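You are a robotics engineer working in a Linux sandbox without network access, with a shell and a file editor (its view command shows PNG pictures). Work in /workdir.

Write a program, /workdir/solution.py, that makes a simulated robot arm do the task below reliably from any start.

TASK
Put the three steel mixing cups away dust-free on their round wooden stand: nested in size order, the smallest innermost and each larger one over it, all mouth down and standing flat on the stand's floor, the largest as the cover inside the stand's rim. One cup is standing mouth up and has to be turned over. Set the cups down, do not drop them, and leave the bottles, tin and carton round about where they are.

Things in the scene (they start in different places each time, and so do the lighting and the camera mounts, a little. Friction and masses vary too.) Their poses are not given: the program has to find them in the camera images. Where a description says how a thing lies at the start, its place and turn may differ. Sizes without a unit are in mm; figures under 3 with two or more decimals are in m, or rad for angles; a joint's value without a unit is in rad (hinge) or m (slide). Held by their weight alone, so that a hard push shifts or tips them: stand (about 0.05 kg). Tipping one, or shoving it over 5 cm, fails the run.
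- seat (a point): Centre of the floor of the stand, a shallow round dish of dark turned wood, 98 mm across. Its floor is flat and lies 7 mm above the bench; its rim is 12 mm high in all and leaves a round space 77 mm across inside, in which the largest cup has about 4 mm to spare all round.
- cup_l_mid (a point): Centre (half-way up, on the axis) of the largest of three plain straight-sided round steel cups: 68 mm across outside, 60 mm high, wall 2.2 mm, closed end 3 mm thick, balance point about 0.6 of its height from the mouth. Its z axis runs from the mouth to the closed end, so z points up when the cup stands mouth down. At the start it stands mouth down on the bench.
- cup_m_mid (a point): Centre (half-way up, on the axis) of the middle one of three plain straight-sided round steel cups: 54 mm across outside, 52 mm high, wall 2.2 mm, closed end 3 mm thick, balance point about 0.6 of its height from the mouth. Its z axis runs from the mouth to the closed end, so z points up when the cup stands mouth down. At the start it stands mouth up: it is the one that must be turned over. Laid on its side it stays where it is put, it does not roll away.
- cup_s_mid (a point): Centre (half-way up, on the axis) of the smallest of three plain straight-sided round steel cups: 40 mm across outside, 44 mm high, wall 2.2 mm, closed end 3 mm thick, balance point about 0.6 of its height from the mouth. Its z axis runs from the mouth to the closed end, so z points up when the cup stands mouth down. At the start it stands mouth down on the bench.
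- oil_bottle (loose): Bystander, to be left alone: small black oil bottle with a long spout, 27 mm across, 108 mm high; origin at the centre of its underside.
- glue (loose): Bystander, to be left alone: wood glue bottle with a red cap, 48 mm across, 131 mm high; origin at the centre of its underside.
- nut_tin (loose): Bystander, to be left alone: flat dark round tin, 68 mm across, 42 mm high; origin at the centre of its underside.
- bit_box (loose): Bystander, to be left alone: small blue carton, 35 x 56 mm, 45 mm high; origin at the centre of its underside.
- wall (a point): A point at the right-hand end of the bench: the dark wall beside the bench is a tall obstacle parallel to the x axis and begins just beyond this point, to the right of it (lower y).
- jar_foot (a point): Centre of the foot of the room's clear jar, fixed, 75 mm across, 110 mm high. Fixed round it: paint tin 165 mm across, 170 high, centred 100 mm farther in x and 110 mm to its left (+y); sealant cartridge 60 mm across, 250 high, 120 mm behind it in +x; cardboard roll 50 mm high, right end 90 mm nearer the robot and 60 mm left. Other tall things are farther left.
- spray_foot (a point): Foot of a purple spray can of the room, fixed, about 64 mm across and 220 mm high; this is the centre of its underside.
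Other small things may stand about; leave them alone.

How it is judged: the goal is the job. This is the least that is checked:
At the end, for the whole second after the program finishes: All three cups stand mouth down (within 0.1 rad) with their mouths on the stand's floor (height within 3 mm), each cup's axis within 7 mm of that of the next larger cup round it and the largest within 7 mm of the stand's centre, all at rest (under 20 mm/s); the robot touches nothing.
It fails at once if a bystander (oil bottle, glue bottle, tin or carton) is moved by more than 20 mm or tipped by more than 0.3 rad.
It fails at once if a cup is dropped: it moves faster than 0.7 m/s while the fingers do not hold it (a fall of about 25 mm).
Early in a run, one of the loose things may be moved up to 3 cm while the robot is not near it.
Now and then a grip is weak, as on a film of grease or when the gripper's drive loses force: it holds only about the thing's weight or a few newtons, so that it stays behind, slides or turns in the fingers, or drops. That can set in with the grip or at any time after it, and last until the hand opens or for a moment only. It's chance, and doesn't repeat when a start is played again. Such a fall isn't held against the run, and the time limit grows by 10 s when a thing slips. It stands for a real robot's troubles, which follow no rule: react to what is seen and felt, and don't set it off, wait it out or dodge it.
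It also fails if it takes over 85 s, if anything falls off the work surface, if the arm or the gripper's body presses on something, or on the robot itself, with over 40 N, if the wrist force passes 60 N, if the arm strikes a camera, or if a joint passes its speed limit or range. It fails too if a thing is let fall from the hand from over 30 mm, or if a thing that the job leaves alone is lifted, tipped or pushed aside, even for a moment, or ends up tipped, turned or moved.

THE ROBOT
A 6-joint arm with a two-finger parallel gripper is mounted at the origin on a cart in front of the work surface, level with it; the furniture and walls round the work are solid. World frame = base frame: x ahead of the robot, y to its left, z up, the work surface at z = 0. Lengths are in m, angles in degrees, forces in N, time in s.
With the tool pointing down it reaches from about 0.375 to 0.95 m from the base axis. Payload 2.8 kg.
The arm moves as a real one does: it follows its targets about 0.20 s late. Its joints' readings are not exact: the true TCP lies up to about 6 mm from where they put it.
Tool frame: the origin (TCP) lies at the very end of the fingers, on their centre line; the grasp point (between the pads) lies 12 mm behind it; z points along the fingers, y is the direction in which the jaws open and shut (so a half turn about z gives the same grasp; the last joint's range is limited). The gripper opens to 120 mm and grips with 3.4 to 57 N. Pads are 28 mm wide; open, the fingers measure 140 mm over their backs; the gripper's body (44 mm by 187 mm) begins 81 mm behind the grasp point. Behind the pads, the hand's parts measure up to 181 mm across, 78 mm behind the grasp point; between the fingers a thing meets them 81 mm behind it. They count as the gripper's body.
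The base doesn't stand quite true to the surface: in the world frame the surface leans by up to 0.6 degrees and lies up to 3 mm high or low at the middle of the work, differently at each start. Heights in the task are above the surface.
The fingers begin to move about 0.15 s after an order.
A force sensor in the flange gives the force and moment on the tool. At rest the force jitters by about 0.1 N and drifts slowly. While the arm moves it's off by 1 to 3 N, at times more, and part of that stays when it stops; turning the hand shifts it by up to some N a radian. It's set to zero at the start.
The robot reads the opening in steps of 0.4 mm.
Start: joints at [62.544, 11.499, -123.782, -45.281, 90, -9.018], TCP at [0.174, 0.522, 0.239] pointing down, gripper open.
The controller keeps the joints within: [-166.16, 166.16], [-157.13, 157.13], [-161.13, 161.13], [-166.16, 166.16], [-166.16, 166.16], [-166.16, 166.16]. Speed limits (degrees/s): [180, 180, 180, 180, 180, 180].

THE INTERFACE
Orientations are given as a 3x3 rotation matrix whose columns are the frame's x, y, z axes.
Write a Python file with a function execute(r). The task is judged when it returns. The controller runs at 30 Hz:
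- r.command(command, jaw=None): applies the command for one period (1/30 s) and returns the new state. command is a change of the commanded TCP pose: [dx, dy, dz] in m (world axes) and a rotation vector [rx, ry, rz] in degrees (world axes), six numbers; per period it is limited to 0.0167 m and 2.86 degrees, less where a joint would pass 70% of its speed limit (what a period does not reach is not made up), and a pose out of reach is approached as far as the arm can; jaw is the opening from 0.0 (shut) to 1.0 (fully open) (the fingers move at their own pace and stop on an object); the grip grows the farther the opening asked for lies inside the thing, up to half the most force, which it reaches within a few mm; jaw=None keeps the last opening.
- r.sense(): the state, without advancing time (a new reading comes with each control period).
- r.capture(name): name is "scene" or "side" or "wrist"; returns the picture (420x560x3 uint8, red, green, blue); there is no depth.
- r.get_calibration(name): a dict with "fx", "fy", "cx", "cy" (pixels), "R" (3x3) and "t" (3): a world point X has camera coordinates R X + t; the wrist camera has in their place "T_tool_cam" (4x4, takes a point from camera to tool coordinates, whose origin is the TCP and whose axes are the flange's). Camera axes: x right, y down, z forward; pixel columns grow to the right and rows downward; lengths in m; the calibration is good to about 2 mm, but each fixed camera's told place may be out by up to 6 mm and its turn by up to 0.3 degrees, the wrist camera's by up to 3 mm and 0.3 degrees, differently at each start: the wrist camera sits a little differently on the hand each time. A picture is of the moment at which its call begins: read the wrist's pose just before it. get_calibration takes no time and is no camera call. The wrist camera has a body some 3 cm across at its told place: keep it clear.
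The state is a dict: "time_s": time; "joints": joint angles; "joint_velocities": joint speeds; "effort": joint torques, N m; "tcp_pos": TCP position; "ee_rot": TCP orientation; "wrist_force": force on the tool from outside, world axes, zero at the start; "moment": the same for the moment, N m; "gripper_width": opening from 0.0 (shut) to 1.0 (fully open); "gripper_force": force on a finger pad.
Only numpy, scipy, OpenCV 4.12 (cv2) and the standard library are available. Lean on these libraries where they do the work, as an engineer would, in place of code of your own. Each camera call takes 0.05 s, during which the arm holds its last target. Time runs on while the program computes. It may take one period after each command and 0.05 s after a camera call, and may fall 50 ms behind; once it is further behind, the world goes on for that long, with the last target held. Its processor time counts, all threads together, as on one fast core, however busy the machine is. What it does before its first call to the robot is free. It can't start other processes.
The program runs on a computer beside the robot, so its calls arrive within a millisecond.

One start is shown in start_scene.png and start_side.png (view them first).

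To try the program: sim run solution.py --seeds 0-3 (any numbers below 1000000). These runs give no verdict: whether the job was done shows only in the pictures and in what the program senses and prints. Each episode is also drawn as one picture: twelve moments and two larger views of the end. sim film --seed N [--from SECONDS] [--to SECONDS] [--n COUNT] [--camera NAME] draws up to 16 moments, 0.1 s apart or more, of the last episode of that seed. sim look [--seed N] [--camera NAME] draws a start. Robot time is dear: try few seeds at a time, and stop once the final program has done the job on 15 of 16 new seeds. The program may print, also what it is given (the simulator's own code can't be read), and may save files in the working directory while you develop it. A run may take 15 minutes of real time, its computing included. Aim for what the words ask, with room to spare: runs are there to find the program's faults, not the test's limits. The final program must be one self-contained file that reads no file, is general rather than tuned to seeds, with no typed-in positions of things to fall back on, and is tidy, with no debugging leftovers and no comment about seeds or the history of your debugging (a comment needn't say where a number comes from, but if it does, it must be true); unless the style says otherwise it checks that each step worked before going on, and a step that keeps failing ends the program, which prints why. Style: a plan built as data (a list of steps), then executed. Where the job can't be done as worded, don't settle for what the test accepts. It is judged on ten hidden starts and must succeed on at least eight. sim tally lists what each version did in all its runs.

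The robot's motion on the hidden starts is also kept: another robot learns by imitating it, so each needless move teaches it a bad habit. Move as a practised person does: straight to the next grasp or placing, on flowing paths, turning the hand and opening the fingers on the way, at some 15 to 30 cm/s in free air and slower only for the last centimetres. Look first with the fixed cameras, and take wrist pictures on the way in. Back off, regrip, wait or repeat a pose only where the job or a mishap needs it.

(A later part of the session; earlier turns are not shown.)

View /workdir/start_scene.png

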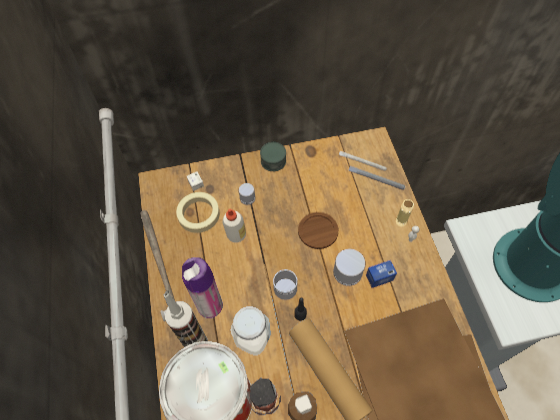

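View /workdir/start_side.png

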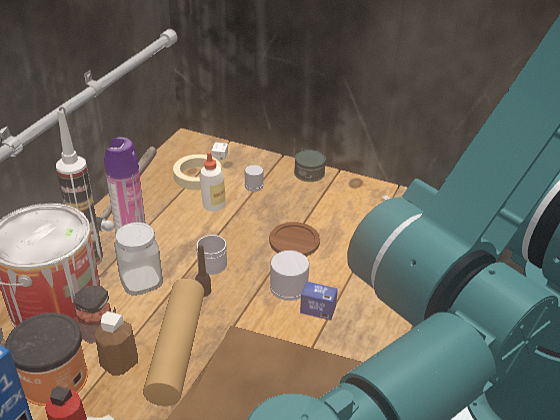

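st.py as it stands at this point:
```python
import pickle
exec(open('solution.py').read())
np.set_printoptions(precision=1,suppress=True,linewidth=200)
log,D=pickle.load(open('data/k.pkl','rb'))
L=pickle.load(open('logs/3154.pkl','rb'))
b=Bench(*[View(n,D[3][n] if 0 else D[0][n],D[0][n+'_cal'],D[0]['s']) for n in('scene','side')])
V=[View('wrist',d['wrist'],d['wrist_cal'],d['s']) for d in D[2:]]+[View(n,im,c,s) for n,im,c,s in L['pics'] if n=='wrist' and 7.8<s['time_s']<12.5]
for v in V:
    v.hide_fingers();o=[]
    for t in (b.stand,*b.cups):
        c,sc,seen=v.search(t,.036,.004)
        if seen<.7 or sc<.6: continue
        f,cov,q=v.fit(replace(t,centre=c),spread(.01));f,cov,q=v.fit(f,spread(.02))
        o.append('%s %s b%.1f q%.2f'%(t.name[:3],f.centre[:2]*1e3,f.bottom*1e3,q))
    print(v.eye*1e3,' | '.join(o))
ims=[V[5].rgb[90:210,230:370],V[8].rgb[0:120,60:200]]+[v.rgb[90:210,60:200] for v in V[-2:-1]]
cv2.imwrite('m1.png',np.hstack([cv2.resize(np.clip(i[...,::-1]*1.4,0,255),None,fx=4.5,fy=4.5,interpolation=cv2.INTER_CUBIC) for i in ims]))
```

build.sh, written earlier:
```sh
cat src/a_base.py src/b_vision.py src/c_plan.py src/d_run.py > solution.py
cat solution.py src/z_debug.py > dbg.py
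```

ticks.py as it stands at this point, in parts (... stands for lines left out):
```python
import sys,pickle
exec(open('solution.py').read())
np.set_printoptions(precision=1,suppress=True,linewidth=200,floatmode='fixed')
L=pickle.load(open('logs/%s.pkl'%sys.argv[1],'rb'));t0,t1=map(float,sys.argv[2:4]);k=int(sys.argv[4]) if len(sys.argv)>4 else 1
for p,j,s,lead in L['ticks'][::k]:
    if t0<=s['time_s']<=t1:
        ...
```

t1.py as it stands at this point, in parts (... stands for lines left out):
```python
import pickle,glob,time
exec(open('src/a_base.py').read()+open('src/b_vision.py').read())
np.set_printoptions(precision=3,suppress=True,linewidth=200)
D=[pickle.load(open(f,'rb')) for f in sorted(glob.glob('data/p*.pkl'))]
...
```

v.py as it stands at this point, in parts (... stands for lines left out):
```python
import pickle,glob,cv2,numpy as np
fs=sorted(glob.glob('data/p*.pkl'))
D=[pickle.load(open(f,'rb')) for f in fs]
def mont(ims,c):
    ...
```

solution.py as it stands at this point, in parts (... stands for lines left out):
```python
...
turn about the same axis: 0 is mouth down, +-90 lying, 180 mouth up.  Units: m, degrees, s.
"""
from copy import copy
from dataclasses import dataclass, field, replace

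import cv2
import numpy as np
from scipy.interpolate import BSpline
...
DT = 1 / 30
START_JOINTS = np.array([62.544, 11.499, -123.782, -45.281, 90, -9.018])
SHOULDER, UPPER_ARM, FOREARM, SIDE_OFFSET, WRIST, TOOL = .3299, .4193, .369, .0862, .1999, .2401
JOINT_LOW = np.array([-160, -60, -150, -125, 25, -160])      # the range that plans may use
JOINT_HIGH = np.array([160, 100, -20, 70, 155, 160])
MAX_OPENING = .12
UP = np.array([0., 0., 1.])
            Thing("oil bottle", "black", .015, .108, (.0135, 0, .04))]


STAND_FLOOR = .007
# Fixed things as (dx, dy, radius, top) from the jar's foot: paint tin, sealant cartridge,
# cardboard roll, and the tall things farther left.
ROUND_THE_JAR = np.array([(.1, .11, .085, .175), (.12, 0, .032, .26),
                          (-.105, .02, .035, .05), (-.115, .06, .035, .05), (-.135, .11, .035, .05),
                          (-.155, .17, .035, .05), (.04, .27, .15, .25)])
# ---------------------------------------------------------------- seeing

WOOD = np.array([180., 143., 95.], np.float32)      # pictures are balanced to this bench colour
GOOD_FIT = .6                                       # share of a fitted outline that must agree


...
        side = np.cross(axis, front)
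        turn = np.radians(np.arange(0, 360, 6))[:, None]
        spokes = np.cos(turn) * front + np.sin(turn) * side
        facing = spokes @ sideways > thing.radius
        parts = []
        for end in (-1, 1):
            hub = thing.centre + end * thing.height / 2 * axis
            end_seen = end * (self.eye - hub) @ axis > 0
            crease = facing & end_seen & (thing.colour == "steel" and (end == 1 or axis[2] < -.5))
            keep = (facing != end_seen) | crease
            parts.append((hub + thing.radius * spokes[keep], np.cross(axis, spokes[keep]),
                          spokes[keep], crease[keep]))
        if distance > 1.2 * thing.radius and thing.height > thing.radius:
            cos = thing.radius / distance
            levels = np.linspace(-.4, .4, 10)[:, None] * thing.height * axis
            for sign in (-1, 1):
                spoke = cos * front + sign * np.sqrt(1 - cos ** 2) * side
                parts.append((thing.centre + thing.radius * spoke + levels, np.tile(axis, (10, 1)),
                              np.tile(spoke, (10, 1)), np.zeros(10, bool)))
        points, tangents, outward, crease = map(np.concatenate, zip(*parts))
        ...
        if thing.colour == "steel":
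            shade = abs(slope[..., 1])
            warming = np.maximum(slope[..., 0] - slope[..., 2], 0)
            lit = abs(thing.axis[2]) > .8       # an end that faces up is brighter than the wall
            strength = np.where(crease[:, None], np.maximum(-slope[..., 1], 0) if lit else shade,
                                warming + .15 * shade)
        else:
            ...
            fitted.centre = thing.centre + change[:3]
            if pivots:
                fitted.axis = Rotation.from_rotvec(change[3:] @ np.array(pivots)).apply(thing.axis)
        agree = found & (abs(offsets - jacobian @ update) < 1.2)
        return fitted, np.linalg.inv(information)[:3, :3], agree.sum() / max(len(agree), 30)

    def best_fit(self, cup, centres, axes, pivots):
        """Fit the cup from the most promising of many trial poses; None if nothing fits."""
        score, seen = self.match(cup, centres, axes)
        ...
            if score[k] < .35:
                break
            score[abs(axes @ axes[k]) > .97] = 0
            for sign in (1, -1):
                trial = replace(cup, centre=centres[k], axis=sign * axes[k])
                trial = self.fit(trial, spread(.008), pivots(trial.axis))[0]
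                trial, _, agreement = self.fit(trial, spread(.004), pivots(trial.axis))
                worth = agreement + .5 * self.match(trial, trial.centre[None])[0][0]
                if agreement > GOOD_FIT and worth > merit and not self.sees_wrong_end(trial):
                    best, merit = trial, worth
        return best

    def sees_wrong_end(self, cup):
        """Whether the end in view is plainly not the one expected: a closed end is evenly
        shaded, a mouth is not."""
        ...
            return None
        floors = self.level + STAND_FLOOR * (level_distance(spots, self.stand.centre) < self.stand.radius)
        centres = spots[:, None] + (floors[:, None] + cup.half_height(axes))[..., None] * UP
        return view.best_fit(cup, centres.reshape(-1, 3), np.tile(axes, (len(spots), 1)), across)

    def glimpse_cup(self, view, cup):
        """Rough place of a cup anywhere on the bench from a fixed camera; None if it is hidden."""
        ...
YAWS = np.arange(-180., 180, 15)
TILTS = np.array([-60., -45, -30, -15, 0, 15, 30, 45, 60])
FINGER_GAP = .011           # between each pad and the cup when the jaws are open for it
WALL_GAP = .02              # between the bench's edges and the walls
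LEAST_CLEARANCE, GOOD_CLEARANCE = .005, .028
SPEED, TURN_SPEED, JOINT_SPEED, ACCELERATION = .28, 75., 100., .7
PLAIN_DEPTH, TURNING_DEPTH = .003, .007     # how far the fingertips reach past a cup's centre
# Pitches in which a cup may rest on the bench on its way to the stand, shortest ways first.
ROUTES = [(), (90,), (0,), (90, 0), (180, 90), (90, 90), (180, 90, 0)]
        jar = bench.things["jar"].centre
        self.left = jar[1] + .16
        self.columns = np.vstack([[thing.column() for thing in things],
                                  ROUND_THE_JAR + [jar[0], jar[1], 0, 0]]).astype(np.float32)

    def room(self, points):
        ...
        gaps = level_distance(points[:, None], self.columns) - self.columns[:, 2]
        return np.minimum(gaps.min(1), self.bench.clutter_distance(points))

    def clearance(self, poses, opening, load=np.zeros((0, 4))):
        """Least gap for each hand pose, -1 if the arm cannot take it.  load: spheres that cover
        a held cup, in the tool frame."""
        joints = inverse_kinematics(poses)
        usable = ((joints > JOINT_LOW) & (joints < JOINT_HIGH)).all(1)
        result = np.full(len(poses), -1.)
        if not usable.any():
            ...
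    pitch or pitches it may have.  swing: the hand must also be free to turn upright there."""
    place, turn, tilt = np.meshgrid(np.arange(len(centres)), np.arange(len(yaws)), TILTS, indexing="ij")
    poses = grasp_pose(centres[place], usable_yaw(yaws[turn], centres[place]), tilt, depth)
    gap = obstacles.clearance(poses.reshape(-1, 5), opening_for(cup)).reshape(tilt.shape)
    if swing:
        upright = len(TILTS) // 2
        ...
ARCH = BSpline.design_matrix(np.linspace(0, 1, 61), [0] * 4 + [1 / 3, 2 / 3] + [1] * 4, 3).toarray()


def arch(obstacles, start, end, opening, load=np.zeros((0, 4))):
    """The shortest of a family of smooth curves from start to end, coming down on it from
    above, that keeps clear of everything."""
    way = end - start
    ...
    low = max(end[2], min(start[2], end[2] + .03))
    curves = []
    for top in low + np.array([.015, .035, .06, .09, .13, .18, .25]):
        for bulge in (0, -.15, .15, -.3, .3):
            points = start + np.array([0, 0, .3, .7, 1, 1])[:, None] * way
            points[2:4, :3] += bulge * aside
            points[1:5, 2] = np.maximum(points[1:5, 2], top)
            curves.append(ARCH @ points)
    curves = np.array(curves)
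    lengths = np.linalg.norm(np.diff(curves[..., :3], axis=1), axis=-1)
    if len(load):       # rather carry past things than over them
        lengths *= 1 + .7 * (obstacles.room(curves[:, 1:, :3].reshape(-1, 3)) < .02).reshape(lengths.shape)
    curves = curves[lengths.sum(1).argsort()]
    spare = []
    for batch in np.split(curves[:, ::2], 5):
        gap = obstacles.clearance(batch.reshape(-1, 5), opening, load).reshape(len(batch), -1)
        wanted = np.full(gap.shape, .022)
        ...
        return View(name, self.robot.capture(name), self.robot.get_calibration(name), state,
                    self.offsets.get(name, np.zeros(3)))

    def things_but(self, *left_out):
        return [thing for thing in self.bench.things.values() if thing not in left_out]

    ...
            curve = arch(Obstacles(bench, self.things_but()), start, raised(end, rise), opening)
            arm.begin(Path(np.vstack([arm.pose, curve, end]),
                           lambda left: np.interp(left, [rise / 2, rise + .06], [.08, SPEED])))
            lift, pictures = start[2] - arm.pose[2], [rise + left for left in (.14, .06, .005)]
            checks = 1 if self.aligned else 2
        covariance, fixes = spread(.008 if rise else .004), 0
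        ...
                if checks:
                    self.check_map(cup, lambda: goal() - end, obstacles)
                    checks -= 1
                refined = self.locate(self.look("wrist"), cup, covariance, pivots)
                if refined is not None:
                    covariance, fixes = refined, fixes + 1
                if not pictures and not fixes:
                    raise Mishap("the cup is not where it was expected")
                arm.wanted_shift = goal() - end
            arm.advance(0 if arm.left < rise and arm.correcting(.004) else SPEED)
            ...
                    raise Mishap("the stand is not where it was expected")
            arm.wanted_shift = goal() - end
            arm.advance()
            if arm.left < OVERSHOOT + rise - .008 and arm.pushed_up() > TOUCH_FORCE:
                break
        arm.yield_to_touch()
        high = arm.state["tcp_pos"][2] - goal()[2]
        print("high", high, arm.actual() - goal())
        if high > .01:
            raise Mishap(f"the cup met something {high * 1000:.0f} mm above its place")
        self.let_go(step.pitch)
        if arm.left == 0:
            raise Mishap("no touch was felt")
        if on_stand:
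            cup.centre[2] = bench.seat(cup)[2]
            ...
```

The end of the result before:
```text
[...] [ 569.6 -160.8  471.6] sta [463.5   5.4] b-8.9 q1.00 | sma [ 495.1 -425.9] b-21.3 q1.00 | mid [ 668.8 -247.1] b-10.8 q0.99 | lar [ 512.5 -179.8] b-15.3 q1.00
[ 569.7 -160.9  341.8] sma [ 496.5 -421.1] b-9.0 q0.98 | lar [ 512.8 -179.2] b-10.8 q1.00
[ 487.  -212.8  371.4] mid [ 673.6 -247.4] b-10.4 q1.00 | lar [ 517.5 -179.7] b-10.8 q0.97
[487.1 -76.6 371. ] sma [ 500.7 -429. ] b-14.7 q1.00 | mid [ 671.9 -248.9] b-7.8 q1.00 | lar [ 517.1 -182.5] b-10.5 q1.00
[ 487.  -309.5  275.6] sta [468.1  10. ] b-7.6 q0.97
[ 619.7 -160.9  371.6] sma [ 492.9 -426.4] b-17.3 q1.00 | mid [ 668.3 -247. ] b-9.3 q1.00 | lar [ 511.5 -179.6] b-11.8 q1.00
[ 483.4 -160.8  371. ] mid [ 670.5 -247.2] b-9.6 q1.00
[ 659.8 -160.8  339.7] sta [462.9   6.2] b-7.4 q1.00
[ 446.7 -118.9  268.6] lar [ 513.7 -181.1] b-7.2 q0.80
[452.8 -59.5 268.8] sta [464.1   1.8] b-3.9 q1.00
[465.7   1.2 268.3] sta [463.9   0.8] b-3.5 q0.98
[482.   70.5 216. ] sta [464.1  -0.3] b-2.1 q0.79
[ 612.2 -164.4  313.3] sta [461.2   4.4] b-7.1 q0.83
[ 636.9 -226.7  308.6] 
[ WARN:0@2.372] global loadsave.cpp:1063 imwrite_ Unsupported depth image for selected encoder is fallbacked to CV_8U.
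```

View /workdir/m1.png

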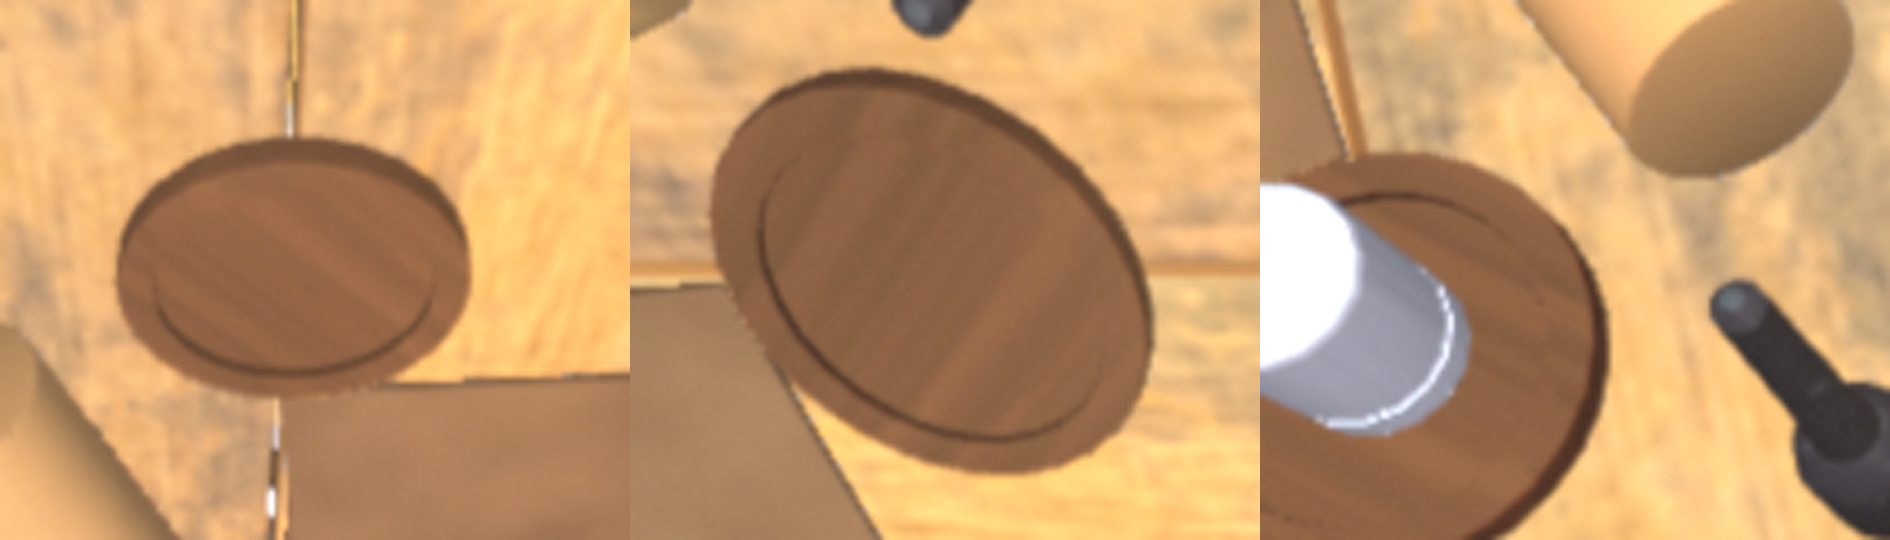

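```bash
cd /workdir; cat > zo.py <<'E'
import sys,pickle
exec(open('solution.py').read())
L=pickle.load(open('logs/%s.pkl'%sys.argv[1],'rb'));cat={t.name:t for t in catalogue()};ims=[]
for t in map(float,sys.argv[2:]):
    k,name,c0,a0,c,a,q,free=[f for f in L['fits'] if abs(L['pics'][f[0]][3]['time_s']-t)<.09][-1]
    n,im,cal,st=L['pics'][k];v=View(n,im,cal,st);th=replace(cat[name],centre=c,axis=a)
    P,N,C=v.edges(th);U=v.project(P);m=U.mean(0);S=int(np.ptp(U,axis=0).max()*.6);z=600/(2*S);o=np.rint(m).astype(int)-S
    big=cv2.warpAffine(im[...,::-1].copy(),np.array([[z,0,-o[0]*z],[0,z,-o[1]*z]]),(600,600),flags=cv2.INTER_CUBIC)
    for u in U: cv2.circle(big,tuple(np.rint((u-o)*z).astype(int).tolist()),1,(0,0,255),-1)
    ims.append(big)
    pr=v.sample(v.rgb,U[:,None]+np.arange(-3,3.1,1)[:,None]*N[:,None])
    print(name,t)
    for i in range(0,len(U),25): print(' ',C[i],pr[i].T.round().astype(int).tolist())
cv2.imwrite('m1.png',np.vstack([np.hstack(ims[:3]),np.hstack(ims[3:6])]))
E
python3 zo.py 3154 4.72 7.92 8.51 9.12 16.55 23.48
```

View /workdir/m1.png

```text
small cup 4.72
  False [[126, 108, 100, 127, 159, 167, 168], [124, 105, 94, 109, 127, 132, 132], [135, 113, 98, 94, 90, 88, 88]]
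  True [[185, 176, 152, 125, 106, 96, 93], [197, 182, 153, 123, 104, 94, 91], [224, 202, 167, 134, 113, 102, 99]]
  False [[188, 187, 181, 170, 164, 164, 166], [204, 200, 184, 152, 135, 134, 135], [234, 226, 195, 137, 99, 96, 96]]
  True [[189, 189, 182, 158, 131, 136, 174], [205, 202, 189, 158, 125, 117, 138], [237, 230, 209, 172, 131, 104, 92]]
  False [[142, 111, 95, 94, 122, 163, 171], [141, 110, 93, 90, 107, 133, 139], [154, 121, 103, 96, 97, 100, 99]]
small cup 7.92
  False [[98, 94, 118, 160, 183, 189, 190], [95, 90, 102, 126, 139, 143, 143], [104, 96, 93, 91, 87, 86, 86]]
  True [[181, 179, 172, 153, 131, 115, 103], [198, 193, 178, 154, 130, 114, 102], [225, 216, 199, 171, 145, 127, 114]]
  False [[185, 184, 186, 190, 195, 197, 200], [207, 201, 192, 167, 151, 149, 152], [232, 225, 207, 151, 102, 91, 93]]
  True [[187, 187, 184, 170, 141, 108, 63], [207, 206, 197, 174, 140, 107, 62], [237, 231, 220, 194, 157, 120, 71]]
  False [[105, 96, 88, 84, 81, 67, 51], [105, 96, 88, 84, 81, 65, 47], [117, 107, 99, 95, 90, 73, 47]]
stand 8.51
  False [[102, 103, 113, 139, 162, 169, 171], [72, 72, 82, 107, 129, 134, 136], [52, 52, 57, 74, 88, 92, 93]]
  False [[107, 108, 114, 153, 184, 191, 192], [76, 75, 78, 115, 142, 148, 149], [52, 52, 52, 72, 87, 89, 89]]
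  False [[107, 107, 116, 140, 169, 177, 176], [76, 76, 82, 105, 132, 139, 138], [53, 54, 58, 71, 87, 91, 91]]
stand 9.12
  False [[95, 82, 95, 129, 148, 151, 153], [64, 57, 73, 103, 120, 124, 125], [46, 41, 53, 75, 86, 89, 90]]
  False [[98, 98, 103, 135, 177, 192, 194], [69, 69, 72, 100, 137, 151, 154], [49, 48, 49, 61, 82, 90, 91]]
  False [[101, 102, 111, 139, 173, 178, 180], [73, 74, 81, 106, 136, 142, 144], [54, 55, 59, 73, 89, 93, 94]]
middle cup 16.55
  True [[187, 185, 168, 133, 115, 113, 114], [210, 209, 186, 140, 116, 114, 115], [234, 237, 211, 156, 128, 125, 126]]
  False [[174, 186, 187, 188, 189, 189, 189], [194, 209, 204, 177, 155, 147, 147], [218, 232, 219, 168, 115, 92, 91]]
  True [[187, 190, 183, 158, 160, 193, 196], [207, 212, 205, 166, 139, 154, 155], [227, 233, 225, 177, 118, 104, 101]]
  False [[113, 128, 167, 201, 204, 203, 203], [112, 120, 142, 162, 164, 163, 163], [123, 120, 114, 109, 109, 106, 106]]
  False [[95, 94, 94, 98, 120, 150, 163], [95, 95, 94, 95, 106, 122, 129], [104, 104, 104, 102, 97, 91, 89]]
middle cup 23.48
  False [[174, 173, 169, 183, 194, 196, 197], [193, 191, 180, 162, 154, 153, 153], [225, 221, 201, 148, 108, 100, 99]]
  False [[176, 174, 165, 175, 189, 193, 192], [186, 185, 169, 154, 151, 151, 149], [209, 206, 185, 142, 106, 95, 93]]
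  False [[158, 153, 144, 155, 180, 194, 195], [158, 152, 137, 132, 143, 151, 151], [175, 169, 145, 110, 96, 95, 95]]
```

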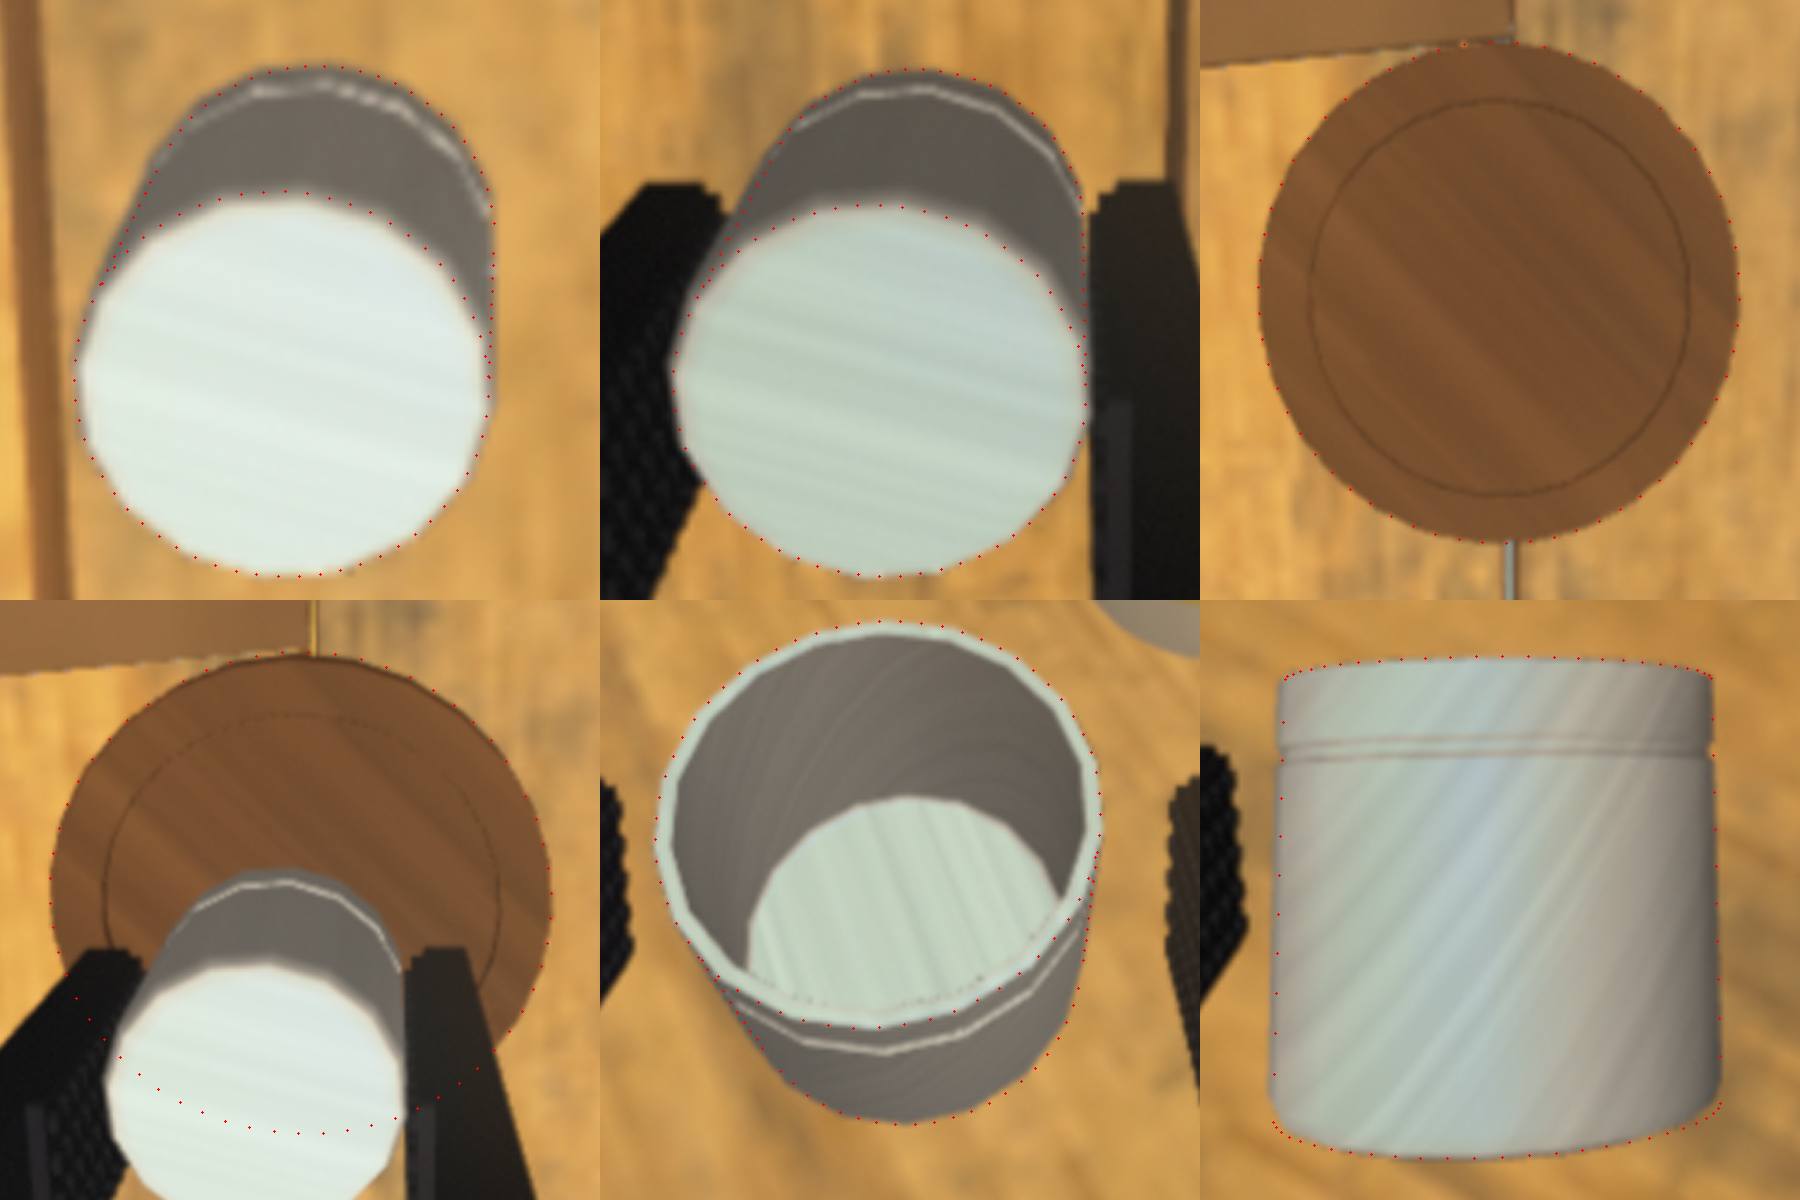

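```bash
cd /workdir; cat > ed.py <<'E'
def sub(f,pairs):
    s=open(f).read()
    for a,b in pairs:
        assert s.count(a)>=1,a
        s=s.replace(a,b)
    open(f,'w').write(s)
E
python3 - <<'E'
from ed import sub
sub('src/a_base.py',[("""JOINT_LOW = np.array([-160, -60, -150, -125, 25, -160])      # the range that plans may use
JOINT_HIGH = np.array([160, 100, -20, 70, 155, 160])""","""JOINT_LOW = np.array([-160, -60, -157, -135, 20, -162])      # the range that paths may use
JOINT_HIGH = np.array([160, 100, -15, 75, 160, 162])"""),
("STAND_FLOOR = .007\n","""STAND_FLOOR = .007
FACETED = .987              # mean radius of a cup's faceted wall, as a share of the nominal one
ROUNDED = .0003             # what the rounded edge of a closed end takes off its outline
""")])
sub('src/b_vision.py',[
("""        facing = spokes @ sideways > thing.radius
""","""        is_cup = thing.colour == "steel"
        radius = thing.radius * (FACETED if is_cup else 1)
        facing = spokes @ sideways > radius
"""),
("""            hub = thing.centre + end * thing.height / 2 * axis
            end_seen""","""            inset = ROUNDED if is_cup and end == 1 else 0
            hub = thing.centre + end * (thing.height / 2 - inset) * axis
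            end_seen"""),
("""(thing.colour == "steel" and (end == 1 or axis[2] < -.5))""","(is_cup and (end == 1 or axis[2] < -LIT))"),
("hub + thing.radius * spokes[keep]","hub + (radius - inset) * spokes[keep]"),
("1.2 * thing.radius and thing.height > thing.radius","1.2 * radius and is_cup"),("cos = thing.radius / distance","cos = radius / distance"),("thing.centre + thing.radius * spoke +","thing.centre + radius * spoke +"),
("""            lit = abs(thing.axis[2]) > .8       # an end that faces up is brighter than the wall
""","""            lit = abs(thing.axis[2]) > LIT
"""),
("GOOD_FIT = .6 ","LIT = .8                                            # an end tipped up this far outshines the wall\nGOOD_FIT = .6 "),
("""        agree = found & (abs(offsets - jacobian @ update) < 1.2)
""","""        agree = (found & (abs(offsets - jacobian @ update) < 1.3))[found | ~crease]
"""),
("""            for sign in (1, -1):
                trial = replace(cup, centre=centres[k], axis=sign * axes[k])""","""            for sign in signs:
                trial = replace(cup, centre=centres[k], axis=sign * axes[k])"""),
("def best_fit(self, cup, centres, axes, pivots):","def best_fit(self, cup, centres, axes, pivots, signs=(1,)):"),
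("np.tile(axes, (len(spots), 1)), across)","np.tile(axes, (len(spots), 1)),\n                             across, (1, -1))"),
("""                    best, merit = trial, worth
""","""                    best, merit = trial, worth
            if merit > 1.3:
                break
"""),
])
sub('src/c_plan.py',[
("ROUND_THE_JAR + [jar[0], jar[1], 0, 0]])","ROUND_THE_JAR + [jar[0], jar[1], 0, 0], BASE_COLUMN])"),
("WALL_GAP = .02 ","BASE_COLUMN = (0, 0, .085, .4)\nWALL_GAP = .02 "),
("load=np.zeros((0, 4))):\n        \"\"\"Least gap for each hand pose, -1 if the arm cannot take it.  load: spheres that cover\n        a held cup, in the tool frame.\"\"\"","load=NO_LOAD, joint_margin=0):\n        \"\"\"Least gap for each hand pose, -1 if the arm cannot take it.  load: spheres that cover\n        a held cup, in the tool frame.\"\"\""),
("(joints > JOINT_LOW) & (joints < JOINT_HIGH)","(joints > JOINT_LOW + joint_margin) & (joints < JOINT_HIGH - joint_margin)"),
("opening_for(cup)).reshape(tilt.shape)","opening_for(cup), joint_margin=5).reshape(tilt.shape)"),
("load=np.zeros((0, 4))","load=NO_LOAD"),("PLAIN_DEPTH, TURNING_DEPTH =","NO_LOAD = np.zeros((0, 4))\nPLAIN_DEPTH, TURNING_DEPTH ="),
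("""        for bulge in (0, -.15, .15, -.3, .3):
            points = start + np.array([0, 0, .3, .7, 1, 1])[:, None] * way
            points[2:4, :3] += bulge * aside
""","""        for bulge, lean in product((0, -.15, .15, -.3, .3), (1, .3)):
            points = start + np.array([0, 0, .3, .7, 1, 1])[:, None] * way
            points[2:4, :3] += bulge * aside
            points[2:4, 4] *= lean
"""),
("""np.linalg.norm(np.diff(curves[..., :3], axis=1), axis=-1)""","""np.linalg.norm(np.diff(curves, axis=1) * [1, 1, 1, .002, .002], axis=-1)"""),
("np.split(curves[:, ::2], 5)","np.split(curves[:, ::2], 10)"),
])
sub('src/a_base.py',[("from dataclasses import dataclass, field, replace\n","from dataclasses import dataclass, field, replace\nfrom itertools import product\n")])
sub('src/d_run.py',[
("""    def things_but(""","""    def in_sight(self, point):
        \"\"\"Whether the wrist camera has the point in its picture, clear of the gripper's body.\"\"\"
        state, mount = self.arm.state, np.asarray(self.robot.get_calibration("wrist")["T_tool_cam"])
        x, y, z = ((point - state["tcp_pos"]) @ state["ee_rot"] - mount[:3, 3]) @ mount[:3, :3]
        return abs(x) < .75 * z and -.55 * z < y < .36 * z

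    def things_but("""),
("(.14, .06, .005)]","(.14, .06, .005, -.025)]"),
("""                refined = self.locate(self.look("wrist"), cup, covariance, pivots)
                if refined is not None:
                    covariance, fixes = refined, fixes + 1
""","""                if self.in_sight(cup.centre) and (arm.left > rise - .02 or fixes < 2):
                    refined = self.locate(self.look("wrist"), cup, covariance, pivots)
                    if refined is not None:
                        covariance, fixes = refined, fixes + 1
"""),
("if not pictures and not fixes:\n                    raise Mishap(\"the cup","if len(pictures) < 2 and not fixes and (not pictures or self.in_sight(cup.centre)):\n                    raise Mishap(\"the cup"),
("""            if arm.left < OVERSHOOT + rise - .008 and arm.pushed_up() > TOUCH_FORCE:
                break
        arm.yield_to_touch()""","""            if arm.left < OVERSHOOT + rise - .008 and arm.pushed_up() > TOUCH_FORCE:
                break
        touched = arm.hold(.3, lambda: arm.pushed_up() > TOUCH_FORCE)
        arm.yield_to_touch()"""),
("if high > .01:","if high > .015:"),("        if arm.left == 0:\n","        if not touched:\n"),
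])
E
sh build.sh; python3 st.py 2>/dev/null; cat > t3.py <<'E'
import pickle,glob,time,sys,copy as cp
exec(open('solution.py').read())
np.set_printoptions(precision=3,suppress=True,linewidth=200)
D=[pickle.load(open(f,'rb')) for f in sorted(glob.glob('data/p*.pkl'))]
B=[Bench(*[View(n,d[n],d[n+'_cal'],d['s']) for n in('scene','side')]) for d in D]
mov=['stand','small cup','middle cup','large cup']
def gaps(b):
    T=list(b.things.values())
    return min(level_distance(a.centre,c.centre)-a.radius-c.radius for a in T for c in T if a is not c and a.name in mov)
print('gaps',np.array([gaps(b) for b in B]))
for n in B[0].things: P=np.array([b.things[n].centre for b in B]);print(n,P.min(0),P.max(0))
rng=np.random.default_rng(int(sys.argv[2]));N=int(sys.argv[1])
for k in range(N):
    b=cp.deepcopy(B[k%16])
    while k>=16:
        for n in mov:
            while 1:
                t=b.things[n];t.centre[:2]=rng.uniform([.41,-.43 if 'sm' in n or 'mi' in n else -.34],[.69,.0])
                if .45<np.hypot(*t.centre[:2])<.73 and b.clutter_distance(t.centre)>t.radius+.015:break
        if gaps(b)>.012:break
    pose=np.array([.174,.522,.239,71.56,0]);t=time.time()
    try: P=make_plan(b,pose,None)
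    except GiveUp as e: print(k,e);continue
    t=time.time()-t;out=[];T=0;grip=None
    for s in P[:-1]:
        cup=s.cup;rest=[x for x in b.things.values() if x is not cup]
        try:
            if s.action=='pick':
                end=grasp_pose(cup.centre,s.yaw,s.tilt,s.depth);grip=Grip(cup,np.array([0,0,-s.depth]),wrap(s.pitch-s.tilt),0);load=NO_LOAD
                ob=Obstacles(b,rest+[cup]);rise=cup.top+fingertip_sag(end)+.012-end[2]
                if level_distance(pose,end)<.025 and abs(pose[3]-end[3])<16: curve=grasp_pose(cup.centre,np.full(30,s.yaw),np.linspace(pose[4],s.tilt,30),s.depth);ob=Obstacles(b,rest)
                else: curve=arch(ob,raised(pose,.04),raised(end,rise),opening_for(cup))
            else:
                c=b.seat(cup) if s.spot is None else s.spot;end=grip.hand_pose(c,s.yaw,s.pitch);ob=Obstacles(b,rest);load=grip.spheres()
                rise=.016+(0 if s.spot is not None else b.nested[-1].height if b.nested else .005)
                curve=arch(ob,raised(pose,.022),raised(end,rise),opening_for(cup),load)
                cup.centre=c;cup.axis=pitched_axis(s.yaw,s.pitch)
                if s.spot is None:b.nested.append(cup)
        except GiveUp as e: out.append('FAIL');pose=end;continue
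        p=Path(np.vstack([pose,curve,end]));T+=(np.diff(p.along)/p.speeds[1:]).sum()
        g=Obstacles(b,[x for x in rest if level_distance(x.centre,cup.centre)>.01]).clearance(end[None],opening_for(cup))[0]
        out.append('%s%s(%d,%d|%d,%d,^%d)'%(s.action[:2],cup.name[0].upper(),round(s.yaw),s.tilt,g*1e3,ob.clearance(curve,opening_for(cup),load).min()*1e3,curve[:,2].max()*100));pose=end
    print(k,'%.2f %.1f'%(t,T),' '.join(out))
E
python3 t3.py 60 0
```

```text
[551.2 101.2 531.5] sta [464.8  -0.2] b-7.1 q1.00 | mid [ 668.6 -250.8] b-7.4 q1.00 | lar [ 514.2 -184.4] b-7.9 q1.00
[ 569.6 -160.8  471.6] sta [463.5   5.4] b-8.9 q1.00 | sma [ 496.4 -421.2] b-12.6 q1.00 | mid [ 667.3 -245.8] b-4.5 q0.99 | lar [ 513.5 -179.4] b-6.5 q1.00
[ 569.7 -160.9  341.8] sma [ 497.  -419.6] b-7.4 q1.00 | lar [ 513.9 -178.8] b-4.6 q1.00
[ 487.  -212.8  371.4] mid [ 671. -247.] b-5.8 q1.00 | lar [ 516.9 -180.2] b-3.9 q1.00
[487.1 -76.6 371. ] sma [ 500.5 -423.8] b-9.2 q1.00 | mid [ 669.5 -246.7] b-3.5 q1.00 | lar [ 516.6 -180.9] b-4.5 q1.00
[ 487.  -309.5  275.6] sta [468.1  10. ] b-7.6 q0.97
[ 619.7 -160.9  371.6] sma [ 495.  -422.3] b-11.3 q1.00 | mid [ 667.6 -245.8] b-4.6 q1.00 | lar [ 513.5 -179.2] b-5.1 q1.00
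[ 483.4 -160.8  371. ] mid [ 667.7 -246. ] b-4.9 q1.00
[ 659.8 -160.8  339.7] sta [462.9   6.2] b-7.4 q1.00
[ 446.7 -118.9  268.6] lar [ 512.8 -180.3] b-3.5 q0.86
[452.8 -59.5 268.8] sta [464.1   1.8] b-3.9 q1.00
[465.7   1.2 268.3] sta [463.9   0.8] b-3.5 q0.98
[482.   70.5 216. ] sta [464.1  -0.3] b-2.1 q0.79
[ 612.2 -164.4  313.3] sta [461.2   4.4] b-7.1 q0.83
[ 636.9 -226.7  308.6] 
gaps [ 0.028  0.04   0.038  0.027  0.03   0.021  0.032  0.035  0.029 -0.018  0.011  0.034  0.029  0.03   0.028  0.031]
spray can [ 0.744 -0.079  0.11 ] [ 0.758 -0.062  0.11 ]
glue bottle [ 0.653 -0.327  0.066] [ 0.767 -0.18   0.066]
carton [ 0.319 -0.248  0.022] [ 0.41  -0.042  0.023]
tin [ 0.479 -0.438  0.021] [ 0.65  -0.279  0.021]
stand [ 0.385 -0.294  0.006] [0.681 0.004 0.006]
jar [0.665 0.022 0.055] [0.676 0.034 0.055]
large cup [ 0.406 -0.297  0.03 ] [ 0.634 -0.042  0.03 ]
middle cup [ 0.378 -0.44   0.026] [0.677 0.    0.026]
small cup [ 0.476 -0.421  0.022] [ 0.662 -0.017  0.022]
oil bottle [ 0.438 -0.134  0.054] [0.654 0.004 0.054]
0 0.26 19.0 piS(-90,0|59,15,^27) plS(-105,0|42,14,^6) piM(-120,45|10,16,^8) plM(-135,-45|36,11,^7) piM(-135,45|39,36,^2) plM(-135,-45|30,15,^10) piL(-165,0|29,15,^8) plL(-150,0|39,15,^11)
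1 0.29 21.2 piS(90,0|30,15,^27) plS(90,0|26,14,^10) piM(45,45|25,17,^8) plM(-135,-45|42,22,^5) piM(-135,45|26,26,^2) plM(-120,-45|25,15,^10) piL(-135,0|65,15,^8) plL(-165,0|47,15,^11)
2 0.21 18.3 piS(15,0|35,15,^27) plS(-15,0|29,14,^6) piM(30,-45|13,16,^8) plM(90,45|26,13,^17) piM(90,-45|25,25,^2) plM(45,45|35,15,^10) piL(90,0|57,15,^8) plL(105,0|42,15,^11)
3 0.56 17.6 piS(15,0|22,15,^27) plS(30,0|59,14,^6) piM(45,45|19,17,^8) plM(-105,-45|27,19,^7) piM(-105,30|27,27,^2) plM(-135,-60|9,9,^10) piL(-135,0|52,9,^8) plL(-135,0|65,15,^11)
4 0.23 18.7 piS(-30,0|24,15,^27) plS(-45,0|35,14,^10) piM(-105,45|33,17,^8) plM(-105,-45|21,33,^5) piM(-105,45|46,21,^2) plM(-75,-45|27,15,^10) piL(-120,0|72,15,^8) plL(-135,0|52,15,^11)
5 0.20 17.8 piS(0,0|26,15,^27) plS(15,0|35,14,^10) piM(60,-45|28,17,^8) plM(45,45|42,33,^5) piM(45,-45|11,11,^2) plM(45,45|21,15,^12) piL(-15,0|34,15,^8) plL(0,0|44,15,^11)
6 0.24 16.9 piS(75,0|28,15,^27) plS(75,0|47,14,^6) piM(75,-45|24,17,^8) plM(60,45|39,31,^5) piM(60,-45|30,30,^2) plM(45,45|53,15,^10) piL(90,0|11,15,^10) plL(75,0|47,15,^11)
7 0.21 18.3 piS(75,0|24,15,^27) plS(90,0|53,14,^6) piM(105,-30|24,17,^8) plM(45,60|17,17,^10) piM(45,-45|22,17,^2) plM(45,45|51,15,^10) piL(45,0|42,15,^8) plL(45,0|71,15,^11)
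8 0.26 16.4 piS(75,0|39,15,^27) plS(60,0|45,14,^6) piM(60,-45|30,17,^8) plM(45,45|55,44,^5) piM(45,-45|33,33,^2) plM(60,45|44,15,^10) piL(75,0|27,15,^8) plL(60,0|48,15,^11)
9 0.22 18.5 piS(15,0|41,15,^27) plS(-45,0|24,8,^10) piM(30,45|22,17,^8) plM(75,-45|18,22,^10) piM(75,45|24,18,^2) plM(-45,-45|28,15,^10) piL(-60,0|55,15,^8) plL(-45,0|33,15,^11)
10 1.40 23.5 piS(75,0|30,15,^27) plS(75,0|36,14,^17) piM(90,-45|20,17,^8) plM(15,45|22,20,^29) piM(15,-45|26,22,^2) plM(30,45|30,42,^5) piM(45,0|50,29,^2) plM(45,0|25,15,^17) piL(-15,0|25,15,^13) plL(60,0|32,13,^16)
11 0.23 17.8 piS(45,30|21,17,^27) plS(45,30|54,14,^8) piM(45,45|38,17,^8) plM(75,-45|30,28,^7) piM(75,45|27,24,^2) plM(0,-45|41,15,^10) piL(60,0|53,15,^8) plL(90,0|55,15,^11)
12 0.21 18.3 piS(75,0|24,15,^27) plS(45,0|49,14,^6) piM(45,45|14,17,^8) plM(60,-45|12,18,^7) piM(60,45|27,12,^2) plM(15,-45|42,15,^10) piL(15,0|51,15,^8) plL(30,0|50,15,^11)
13 0.24 18.4 piS(60,0|23,15,^27) plS(45,0|49,14,^10) piM(30,45|52,17,^8) plM(15,-45|28,39,^5) piM(15,45|32,28,^2) plM(-90,-45|21,15,^10) piL(-105,0|51,15,^8) plL(-135,0|46,15,^11)
14 0.95 23.1 piS(90,0|51,15,^27) plS(105,0|26,14,^8) piM(105,60|15,17,^9) plM(-105,-30|26,15,^13) piM(-105,45|18,18,^2) plM(-75,-45|23,23,^5) piM(-105,0|41,9,^7) plM(-90,0|42,15,^10) piL(-90,0|64,15,^8) plL(-90,0|42,15,^11)
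15 0.29 18.0 piS(60,0|43,15,^27) plS(60,0|57,14,^6) piM(60,45|45,17,^8) plM(30,-45|36,48,^5) piM(30,45|51,36,^2) plM(-105,-45|55,15,^10) piL(-135,0|37,15,^8) plL(-135,0|72,15,^11)
16 there is no room to bring the small cup to the stand
17 0.26 18.0 piS(45,0|58,15,^27) plS(45,0|32,14,^6) piM(45,45|12,17,^8) plM(-105,-45|45,13,^5) piM(-105,45|26,26,^2) plM(-120,-45|20,15,^10) piL(-90,0|17,15,^8) plL(-105,0|32,15,^11)
18 0.22 18.8 piS(90,0|26,15,^27) plS(90,0|35,14,^6) piM(60,45|44,17,^8) plM(90,-45|25,28,^5) piM(90,45|26,25,^2) plM(-60,-45|25,15,^10) piL(-30,0|21,15,^8) plL(-30,0|65,15,^11)
19 0.42 17.6 piS(30,0|24,15,^27) plS(30,0|46,14,^6) piM(45,45|20,17,^8) plM(60,-45|14,20,^29) piM(60,45|21,11,^2) plM(75,-45|11,15,^10) piL(15,0|46,15,^8) plL(15,0|54,15,^11)
20 0.25 17.9 piS(-15,0|37,15,^27) plS(-15,0|32,14,^6) piM(-90,45|14,17,^8) plM(-120,-45|32,18,^7) piM(-120,45|37,32,^2) plM(-135,-45|21,15,^10) piL(-150,0|42,15,^8) plL(-150,0|53,15,^11)
21 0.24 17.4 piS(60,0|26,15,^27) plS(60,0|31,14,^6) piM(45,-45|25,17,^8) plM(30,45|44,22,^5) piM(30,-45|30,30,^2) plM(45,45|31,15,^10) piL(15,0|33,15,^8) plL(15,0|33,15,^11)
22 0.22 19.6 piS(-105,0|36,15,^27) plS(-135,0|65,14,^6) piM(-150,60|15,15,^9) plM(-180,-30|23,15,^10) piM(-180,45|24,23,^2) plM(-135,-45|30,15,^10) piL(-135,0|50,15,^8) plL(-135,0|68,15,^11)
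23 0.21 19.6 piS(90,0|44,15,^27) plS(90,0|39,14,^6) piM(105,45|17,17,^8) plM(45,-45|26,22,^10) piM(45,45|35,26,^2) plM(-75,-45|27,15,^10) piL(-30,0|55,15,^8) plL(15,0|55,15,^11)
24 0.67 17.0 piS(90,0|26,15,^27) plS(105,0|53,14,^6) piM(105,-30|8,17,^8) plM(105,60|18,18,^13) piM(105,-45|21,18,^2) plM(45,45|24,15,^10) piL(30,0|68,15,^8) plL(30,0|55,15,^11)
25 0.22 17.7 piS(-15,0|13,13,^27) plS(15,0|49,13,^8) piM(45,45|14,14,^8) plM(75,-45|24,13,^5) piM(75,45|40,24,^2) plM(15,-45|22,15,^10) piL(60,0|26,15,^8) plL(30,0|53,15,^11)
26 0.24 17.8 piS(75,0|37,15,^27) plS(60,0|42,14,^6) piM(15,-45|18,17,^8) plM(15,45|21,21,^5) piM(15,-45|27,21,^2) plM(60,45|36,15,^10) piL(75,0|50,15,^10) plL(75,0|31,15,^13)
27 0.51 22.2 piS(-135,0|14,14,^33) plS(-120,0|60,14,^8) piM(-120,0|25,15,^10) plM(-120,0|52,2,^5) piM(-135,45|25,25,^2) plM(-105,-45|22,28,^10) piM(-105,45|11,11,^2) plM(-150,-45|40,15,^10) piL(-180,0|29,15,^8) plL(-165,0|47,15,^11)
28 0.24 16.5 piS(0,0|16,15,^27) plS(0,0|23,14,^8) piM(-30,-45|23,17,^8) plM(15,45|27,24,^5) piM(15,-45|29,27,^2) plM(60,45|59,15,^10) piL(60,0|50,15,^8) plL(60,0|53,15,^11)
29 0.27 17.4 piS(75,0|39,15,^27) plS(75,0|40,14,^6) piM(75,45|25,17,^8) plM(30,-45|47,20,^5) piM(30,45|42,42,^2) plM(-45,-45|18,15,^10) piL(-15,0|33,15,^8) plL(30,0|63,15,^11)
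30 0.82 18.1 piS(90,0|25,15,^27) plS(90,0|51,14,^10) piM(60,-45|20,17,^8) plM(30,45|28,22,^5) piM(30,-30|15,15,^2) plM(45,60|39,15,^10) piL(-45,0|13,15,^8) plL(-45,0|59,15,^11)
31 0.22 19.0 piS(45,0|30,15,^27) plS(0,0|41,14,^6) piM(-120,45|17,17,^8) plM(-120,-45|27,17,^5) piM(-120,45|25,25,^2) plM(-45,-45|33,15,^10) piL(-45,0|44,15,^8) plL(0,0|44,15,^11)
32 0.25 16.5 piS(30,0|31,15,^27) plS(30,0|29,14,^6) piM(30,45|48,17,^8) plM(30,-45|20,31,^5) piM(30,45|38,20,^2) plM(-30,-45|45,15,^10) piL(-30,0|34,15,^8) plL(-30,0|68,15,^11)
33 0.26 19.0 piS(-45,0|44,15,^27) plS(-150,0|13,14,^10) piM(-165,45|30,17,^8) plM(-135,-45|40,40,^5) piM(-135,45|39,39,^2) plM(-120,-45|10,10,^10) piL(-135,0|43,3,^8) plL(-150,0|16,15,^13)
34 0.22 18.0 piS(75,0|27,15,^27) plS(60,0|37,14,^6) piM(45,45|16,17,^8) plM(30,-45|44,19,^7) piM(30,45|40,40,^2) plM(-30,-45|25,15,^10) piL(-45,0|27,15,^8) plL(-45,0|34,15,^11)
35 0.19 20.0 piS(45,0|55,15,^27) plS(-15,0|59,14,^6) piM(-105,-30|20,17,^16) plM(-105,60|20,20,^10) piM(-105,-45|24,20,^2) plM(-90,45|27,15,^10) piL(-30,0|36,15,^8) plL(-15,0|54,15,^11)
36 1.18 18.6 piS(90,0|58,15,^27) plS(90,0|43,14,^6) piM(90,45|10,17,^8) plM(15,-45|20,23,^10) piM(15,45|27,20,^2) plM(-105,-45|28,15,^10) piL(-165,0|54,15,^8) plL(-165,0|73,15,^11)
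37 0.22 17.9 piS(30,0|31,15,^27) plS(60,0|59,14,^6) piM(105,45|11,17,^8) plM(15,-45|23,20,^10) piM(15,45|22,22,^2) plM(0,-45|34,15,^10) piL(0,0|25,15,^8) plL(0,0|51,15,^11)
38 0.24 18.3 piS(-45,0|16,15,^27) plS(0,0|58,14,^6) piM(30,-45|26,17,^8) plM(75,45|27,19,^10) piM(75,-45|26,26,^2) plM(45,45|42,15,^10) piL(0,0|46,15,^8) plL(0,0|64,15,^11)
39 0.24 17.9 piS(45,0|61,15,^27) plS(45,0|53,14,^6) piM(60,45|25,17,^8) plM(30,-45|47,29,^5) piM(30,45|54,47,^2) plM(-90,-45|35,15,^10) piL(-135,-30|14,16,^9) plL(-135,-30|61,13,^11)
40 0.52 19.6 piS(-30,0|29,15,^27) plS(-105,0|54,14,^6) piM(-135,-30|9,17,^10) plM(45,60|20,19,^13) piM(45,-45|22,20,^2) plM(60,45|52,15,^10) piL(60,0|55,15,^8) plL(60,0|73,15,^11)
41 0.75 18.2 piS(0,0|18,15,^27) plS(0,0|51,14,^6) piM(0,-45|12,17,^8) plM(90,45|14,20,^13) piM(90,-45|37,14,^2) plM(105,45|20,15,^10) piL(15,0|30,15,^8) plL(15,0|65,14,^11)
42 0.58 17.0 piS(120,0|22,15,^27) plS(75,0|16,14,^13) piM(45,45|26,17,^13) plM(60,-45|14,26,^13) piM(60,60|14,14,^2) FAIL piL(-90,0|34,15,^8) plL(-105,0|21,18,^10)
43 0.59 18.7 piS(-30,0|15,15,^27) plS(0,0|32,14,^10) piM(45,45|24,17,^8) plM(60,-45|21,21,^5) piM(60,45|11,11,^2) plM(-60,-45|33,15,^10) piL(-105,0|80,15,^8) plL(-120,0|51,15,^11)
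44 0.25 18.7 piS(30,0|60,15,^27) plS(-60,0|33,14,^6) piM(-105,45|18,17,^8) plM(-120,-45|37,17,^5) piM(-120,45|23,23,^2) plM(-120,-45|50,15,^10) piL(-120,-15|16,16,^9) plL(-120,-15|62,15,^35)
45 0.23 18.7 piS(15,15|31,16,^27) plS(15,15|42,14,^6) piM(45,45|16,17,^8) plM(-105,-45|29,23,^7) piM(-105,45|23,21,^2) plM(-30,-45|26,15,^10) piL(-45,0|55,15,^8) plL(-45,0|53,15,^11)
46 0.24 19.0 piS(105,0|21,15,^27) plS(60,0|62,14,^10) piM(60,-45|22,17,^8) plM(75,45|13,22,^5) piM(75,-45|26,13,^2) plM(105,45|41,15,^10) piL(60,0|44,15,^8) plL(60,0|64,15,^11)
47 0.24 16.0 piS(15,0|24,15,^27) plS(30,0|23,13,^10) piM(60,45|19,17,^8) plM(75,-45|12,12,^5) piM(75,45|25,12,^2) plM(75,-45|29,15,^10) piL(105,0|40,15,^8) plL(105,0|62,15,^11)
48 0.24 17.8 piS(90,30|10,9,^27) plS(60,30|34,10,^10) piM(105,45|23,17,^10) plM(60,-45|24,17,^5) piM(60,45|42,24,^2) plM(75,-45|11,15,^10) piL(75,0|54,15,^8) plL(30,0|40,15,^11)
49 0.40 21.7 piS(60,0|63,15,^27) plS(45,0|43,14,^6) piM(45,0|11,13,^15) plM(45,0|62,13,^22) piM(30,45|29,29,^2) plM(30,-45|23,29,^5) piM(30,45|29,23,^2) plM(-45,-45|51,15,^10) piL(0,0|32,15,^8) plL(0,0|58,15,^11)
50 0.22 18.5 piS(-120,0|39,15,^27) plS(-120,0|67,14,^6) piM(-120,45|29,17,^8) plM(-135,-45|36,29,^5) piM(-135,45|30,30,^2) plM(-105,-45|40,15,^10) piL(-105,-15|20,16,^9) plL(-105,-15|51,15,^11)
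51 0.44 18.9 piS(-45,0|41,15,^27) plS(-75,0|54,14,^6) piM(-105,-30|12,17,^8) plM(45,60|17,16,^13) piM(45,-45|15,15,^2) plM(60,45|43,15,^10) piL(75,0|52,15,^8) plL(90,0|57,15,^11)
52 0.25 17.5 piS(45,0|41,15,^27) plS(-30,0|61,14,^8) piM(-105,45|25,17,^8) plM(-135,-45|34,27,^5) piM(-135,45|56,34,^2) plM(-105,-45|25,15,^10) piL(-75,0|28,15,^8) plL(-75,0|64,15,^11)
53 0.55 17.8 piS(75,0|19,15,^27) plS(75,0|24,14,^10) piM(45,45|25,17,^8) plM(60,-45|19,19,^7) piM(60,45|19,19,^2) plM(45,-45|16,15,^10) piL(60,0|39,15,^8) plL(105,0|35,15,^11)
54 0.22 18.4 piS(-120,0|60,15,^27) plS(-150,0|60,14,^6) piM(-165,45|19,17,^8) plM(-150,-45|33,22,^7) piM(-150,45|35,33,^2) plM(-135,-45|22,15,^10) piL(-150,0|62,15,^8) plL(-150,0|63,15,^11)
55 0.67 19.4 piS(45,0|30,15,^27) plS(60,0|55,14,^6) piM(105,0|28,15,^8) plM(105,0|56,25,^5) piM(90,45|43,43,^2) plM(60,-45|38,38,^5) piM(60,45|42,38,^2) plM(45,-45|45,15,^10) piL(45,0|32,15,^8) plL(45,0|64,15,^11)
56 0.22 18.3 piS(-120,0|33,15,^27) plS(-135,0|55,14,^6) piM(-135,-45|21,17,^8) plM(-75,45|19,21,^13) piM(-75,-45|21,19,^2) plM(-120,45|44,15,^10) piL(-135,0|42,15,^8) plL(-135,0|63,15,^11)
57 1.52 18.5 piS(0,0|57,15,^27) plS(-15,0|28,14,^6) piM(-15,-45|18,17,^8) plM(-135,45|21,18,^17) piM(-135,-45|27,21,^2) plM(-180,45|18,15,^10) piL(-180,0|68,15,^8) plL(-195,0|21,15,^11)
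58 1.21 19.2 piS(30,0|26,15,^27) plS(45,0|26,14,^13) piM(30,45|35,17,^13) plM(30,-45|17,17,^5) piM(30,60|29,17,^2) plM(135,-30|10,15,^10) piL(60,0|34,15,^16) plL(60,0|33,15,^16)
59 0.59 18.6 piS(0,0|26,15,^27) plS(45,0|48,14,^8) piM(90,-45|18,17,^13) plM(60,45|24,31,^17) piM(60,-30|14,14,^2) plM(30,60|21,15,^10) piL(30,0|59,15,^8) plL(30,0|33,15,^11)
```

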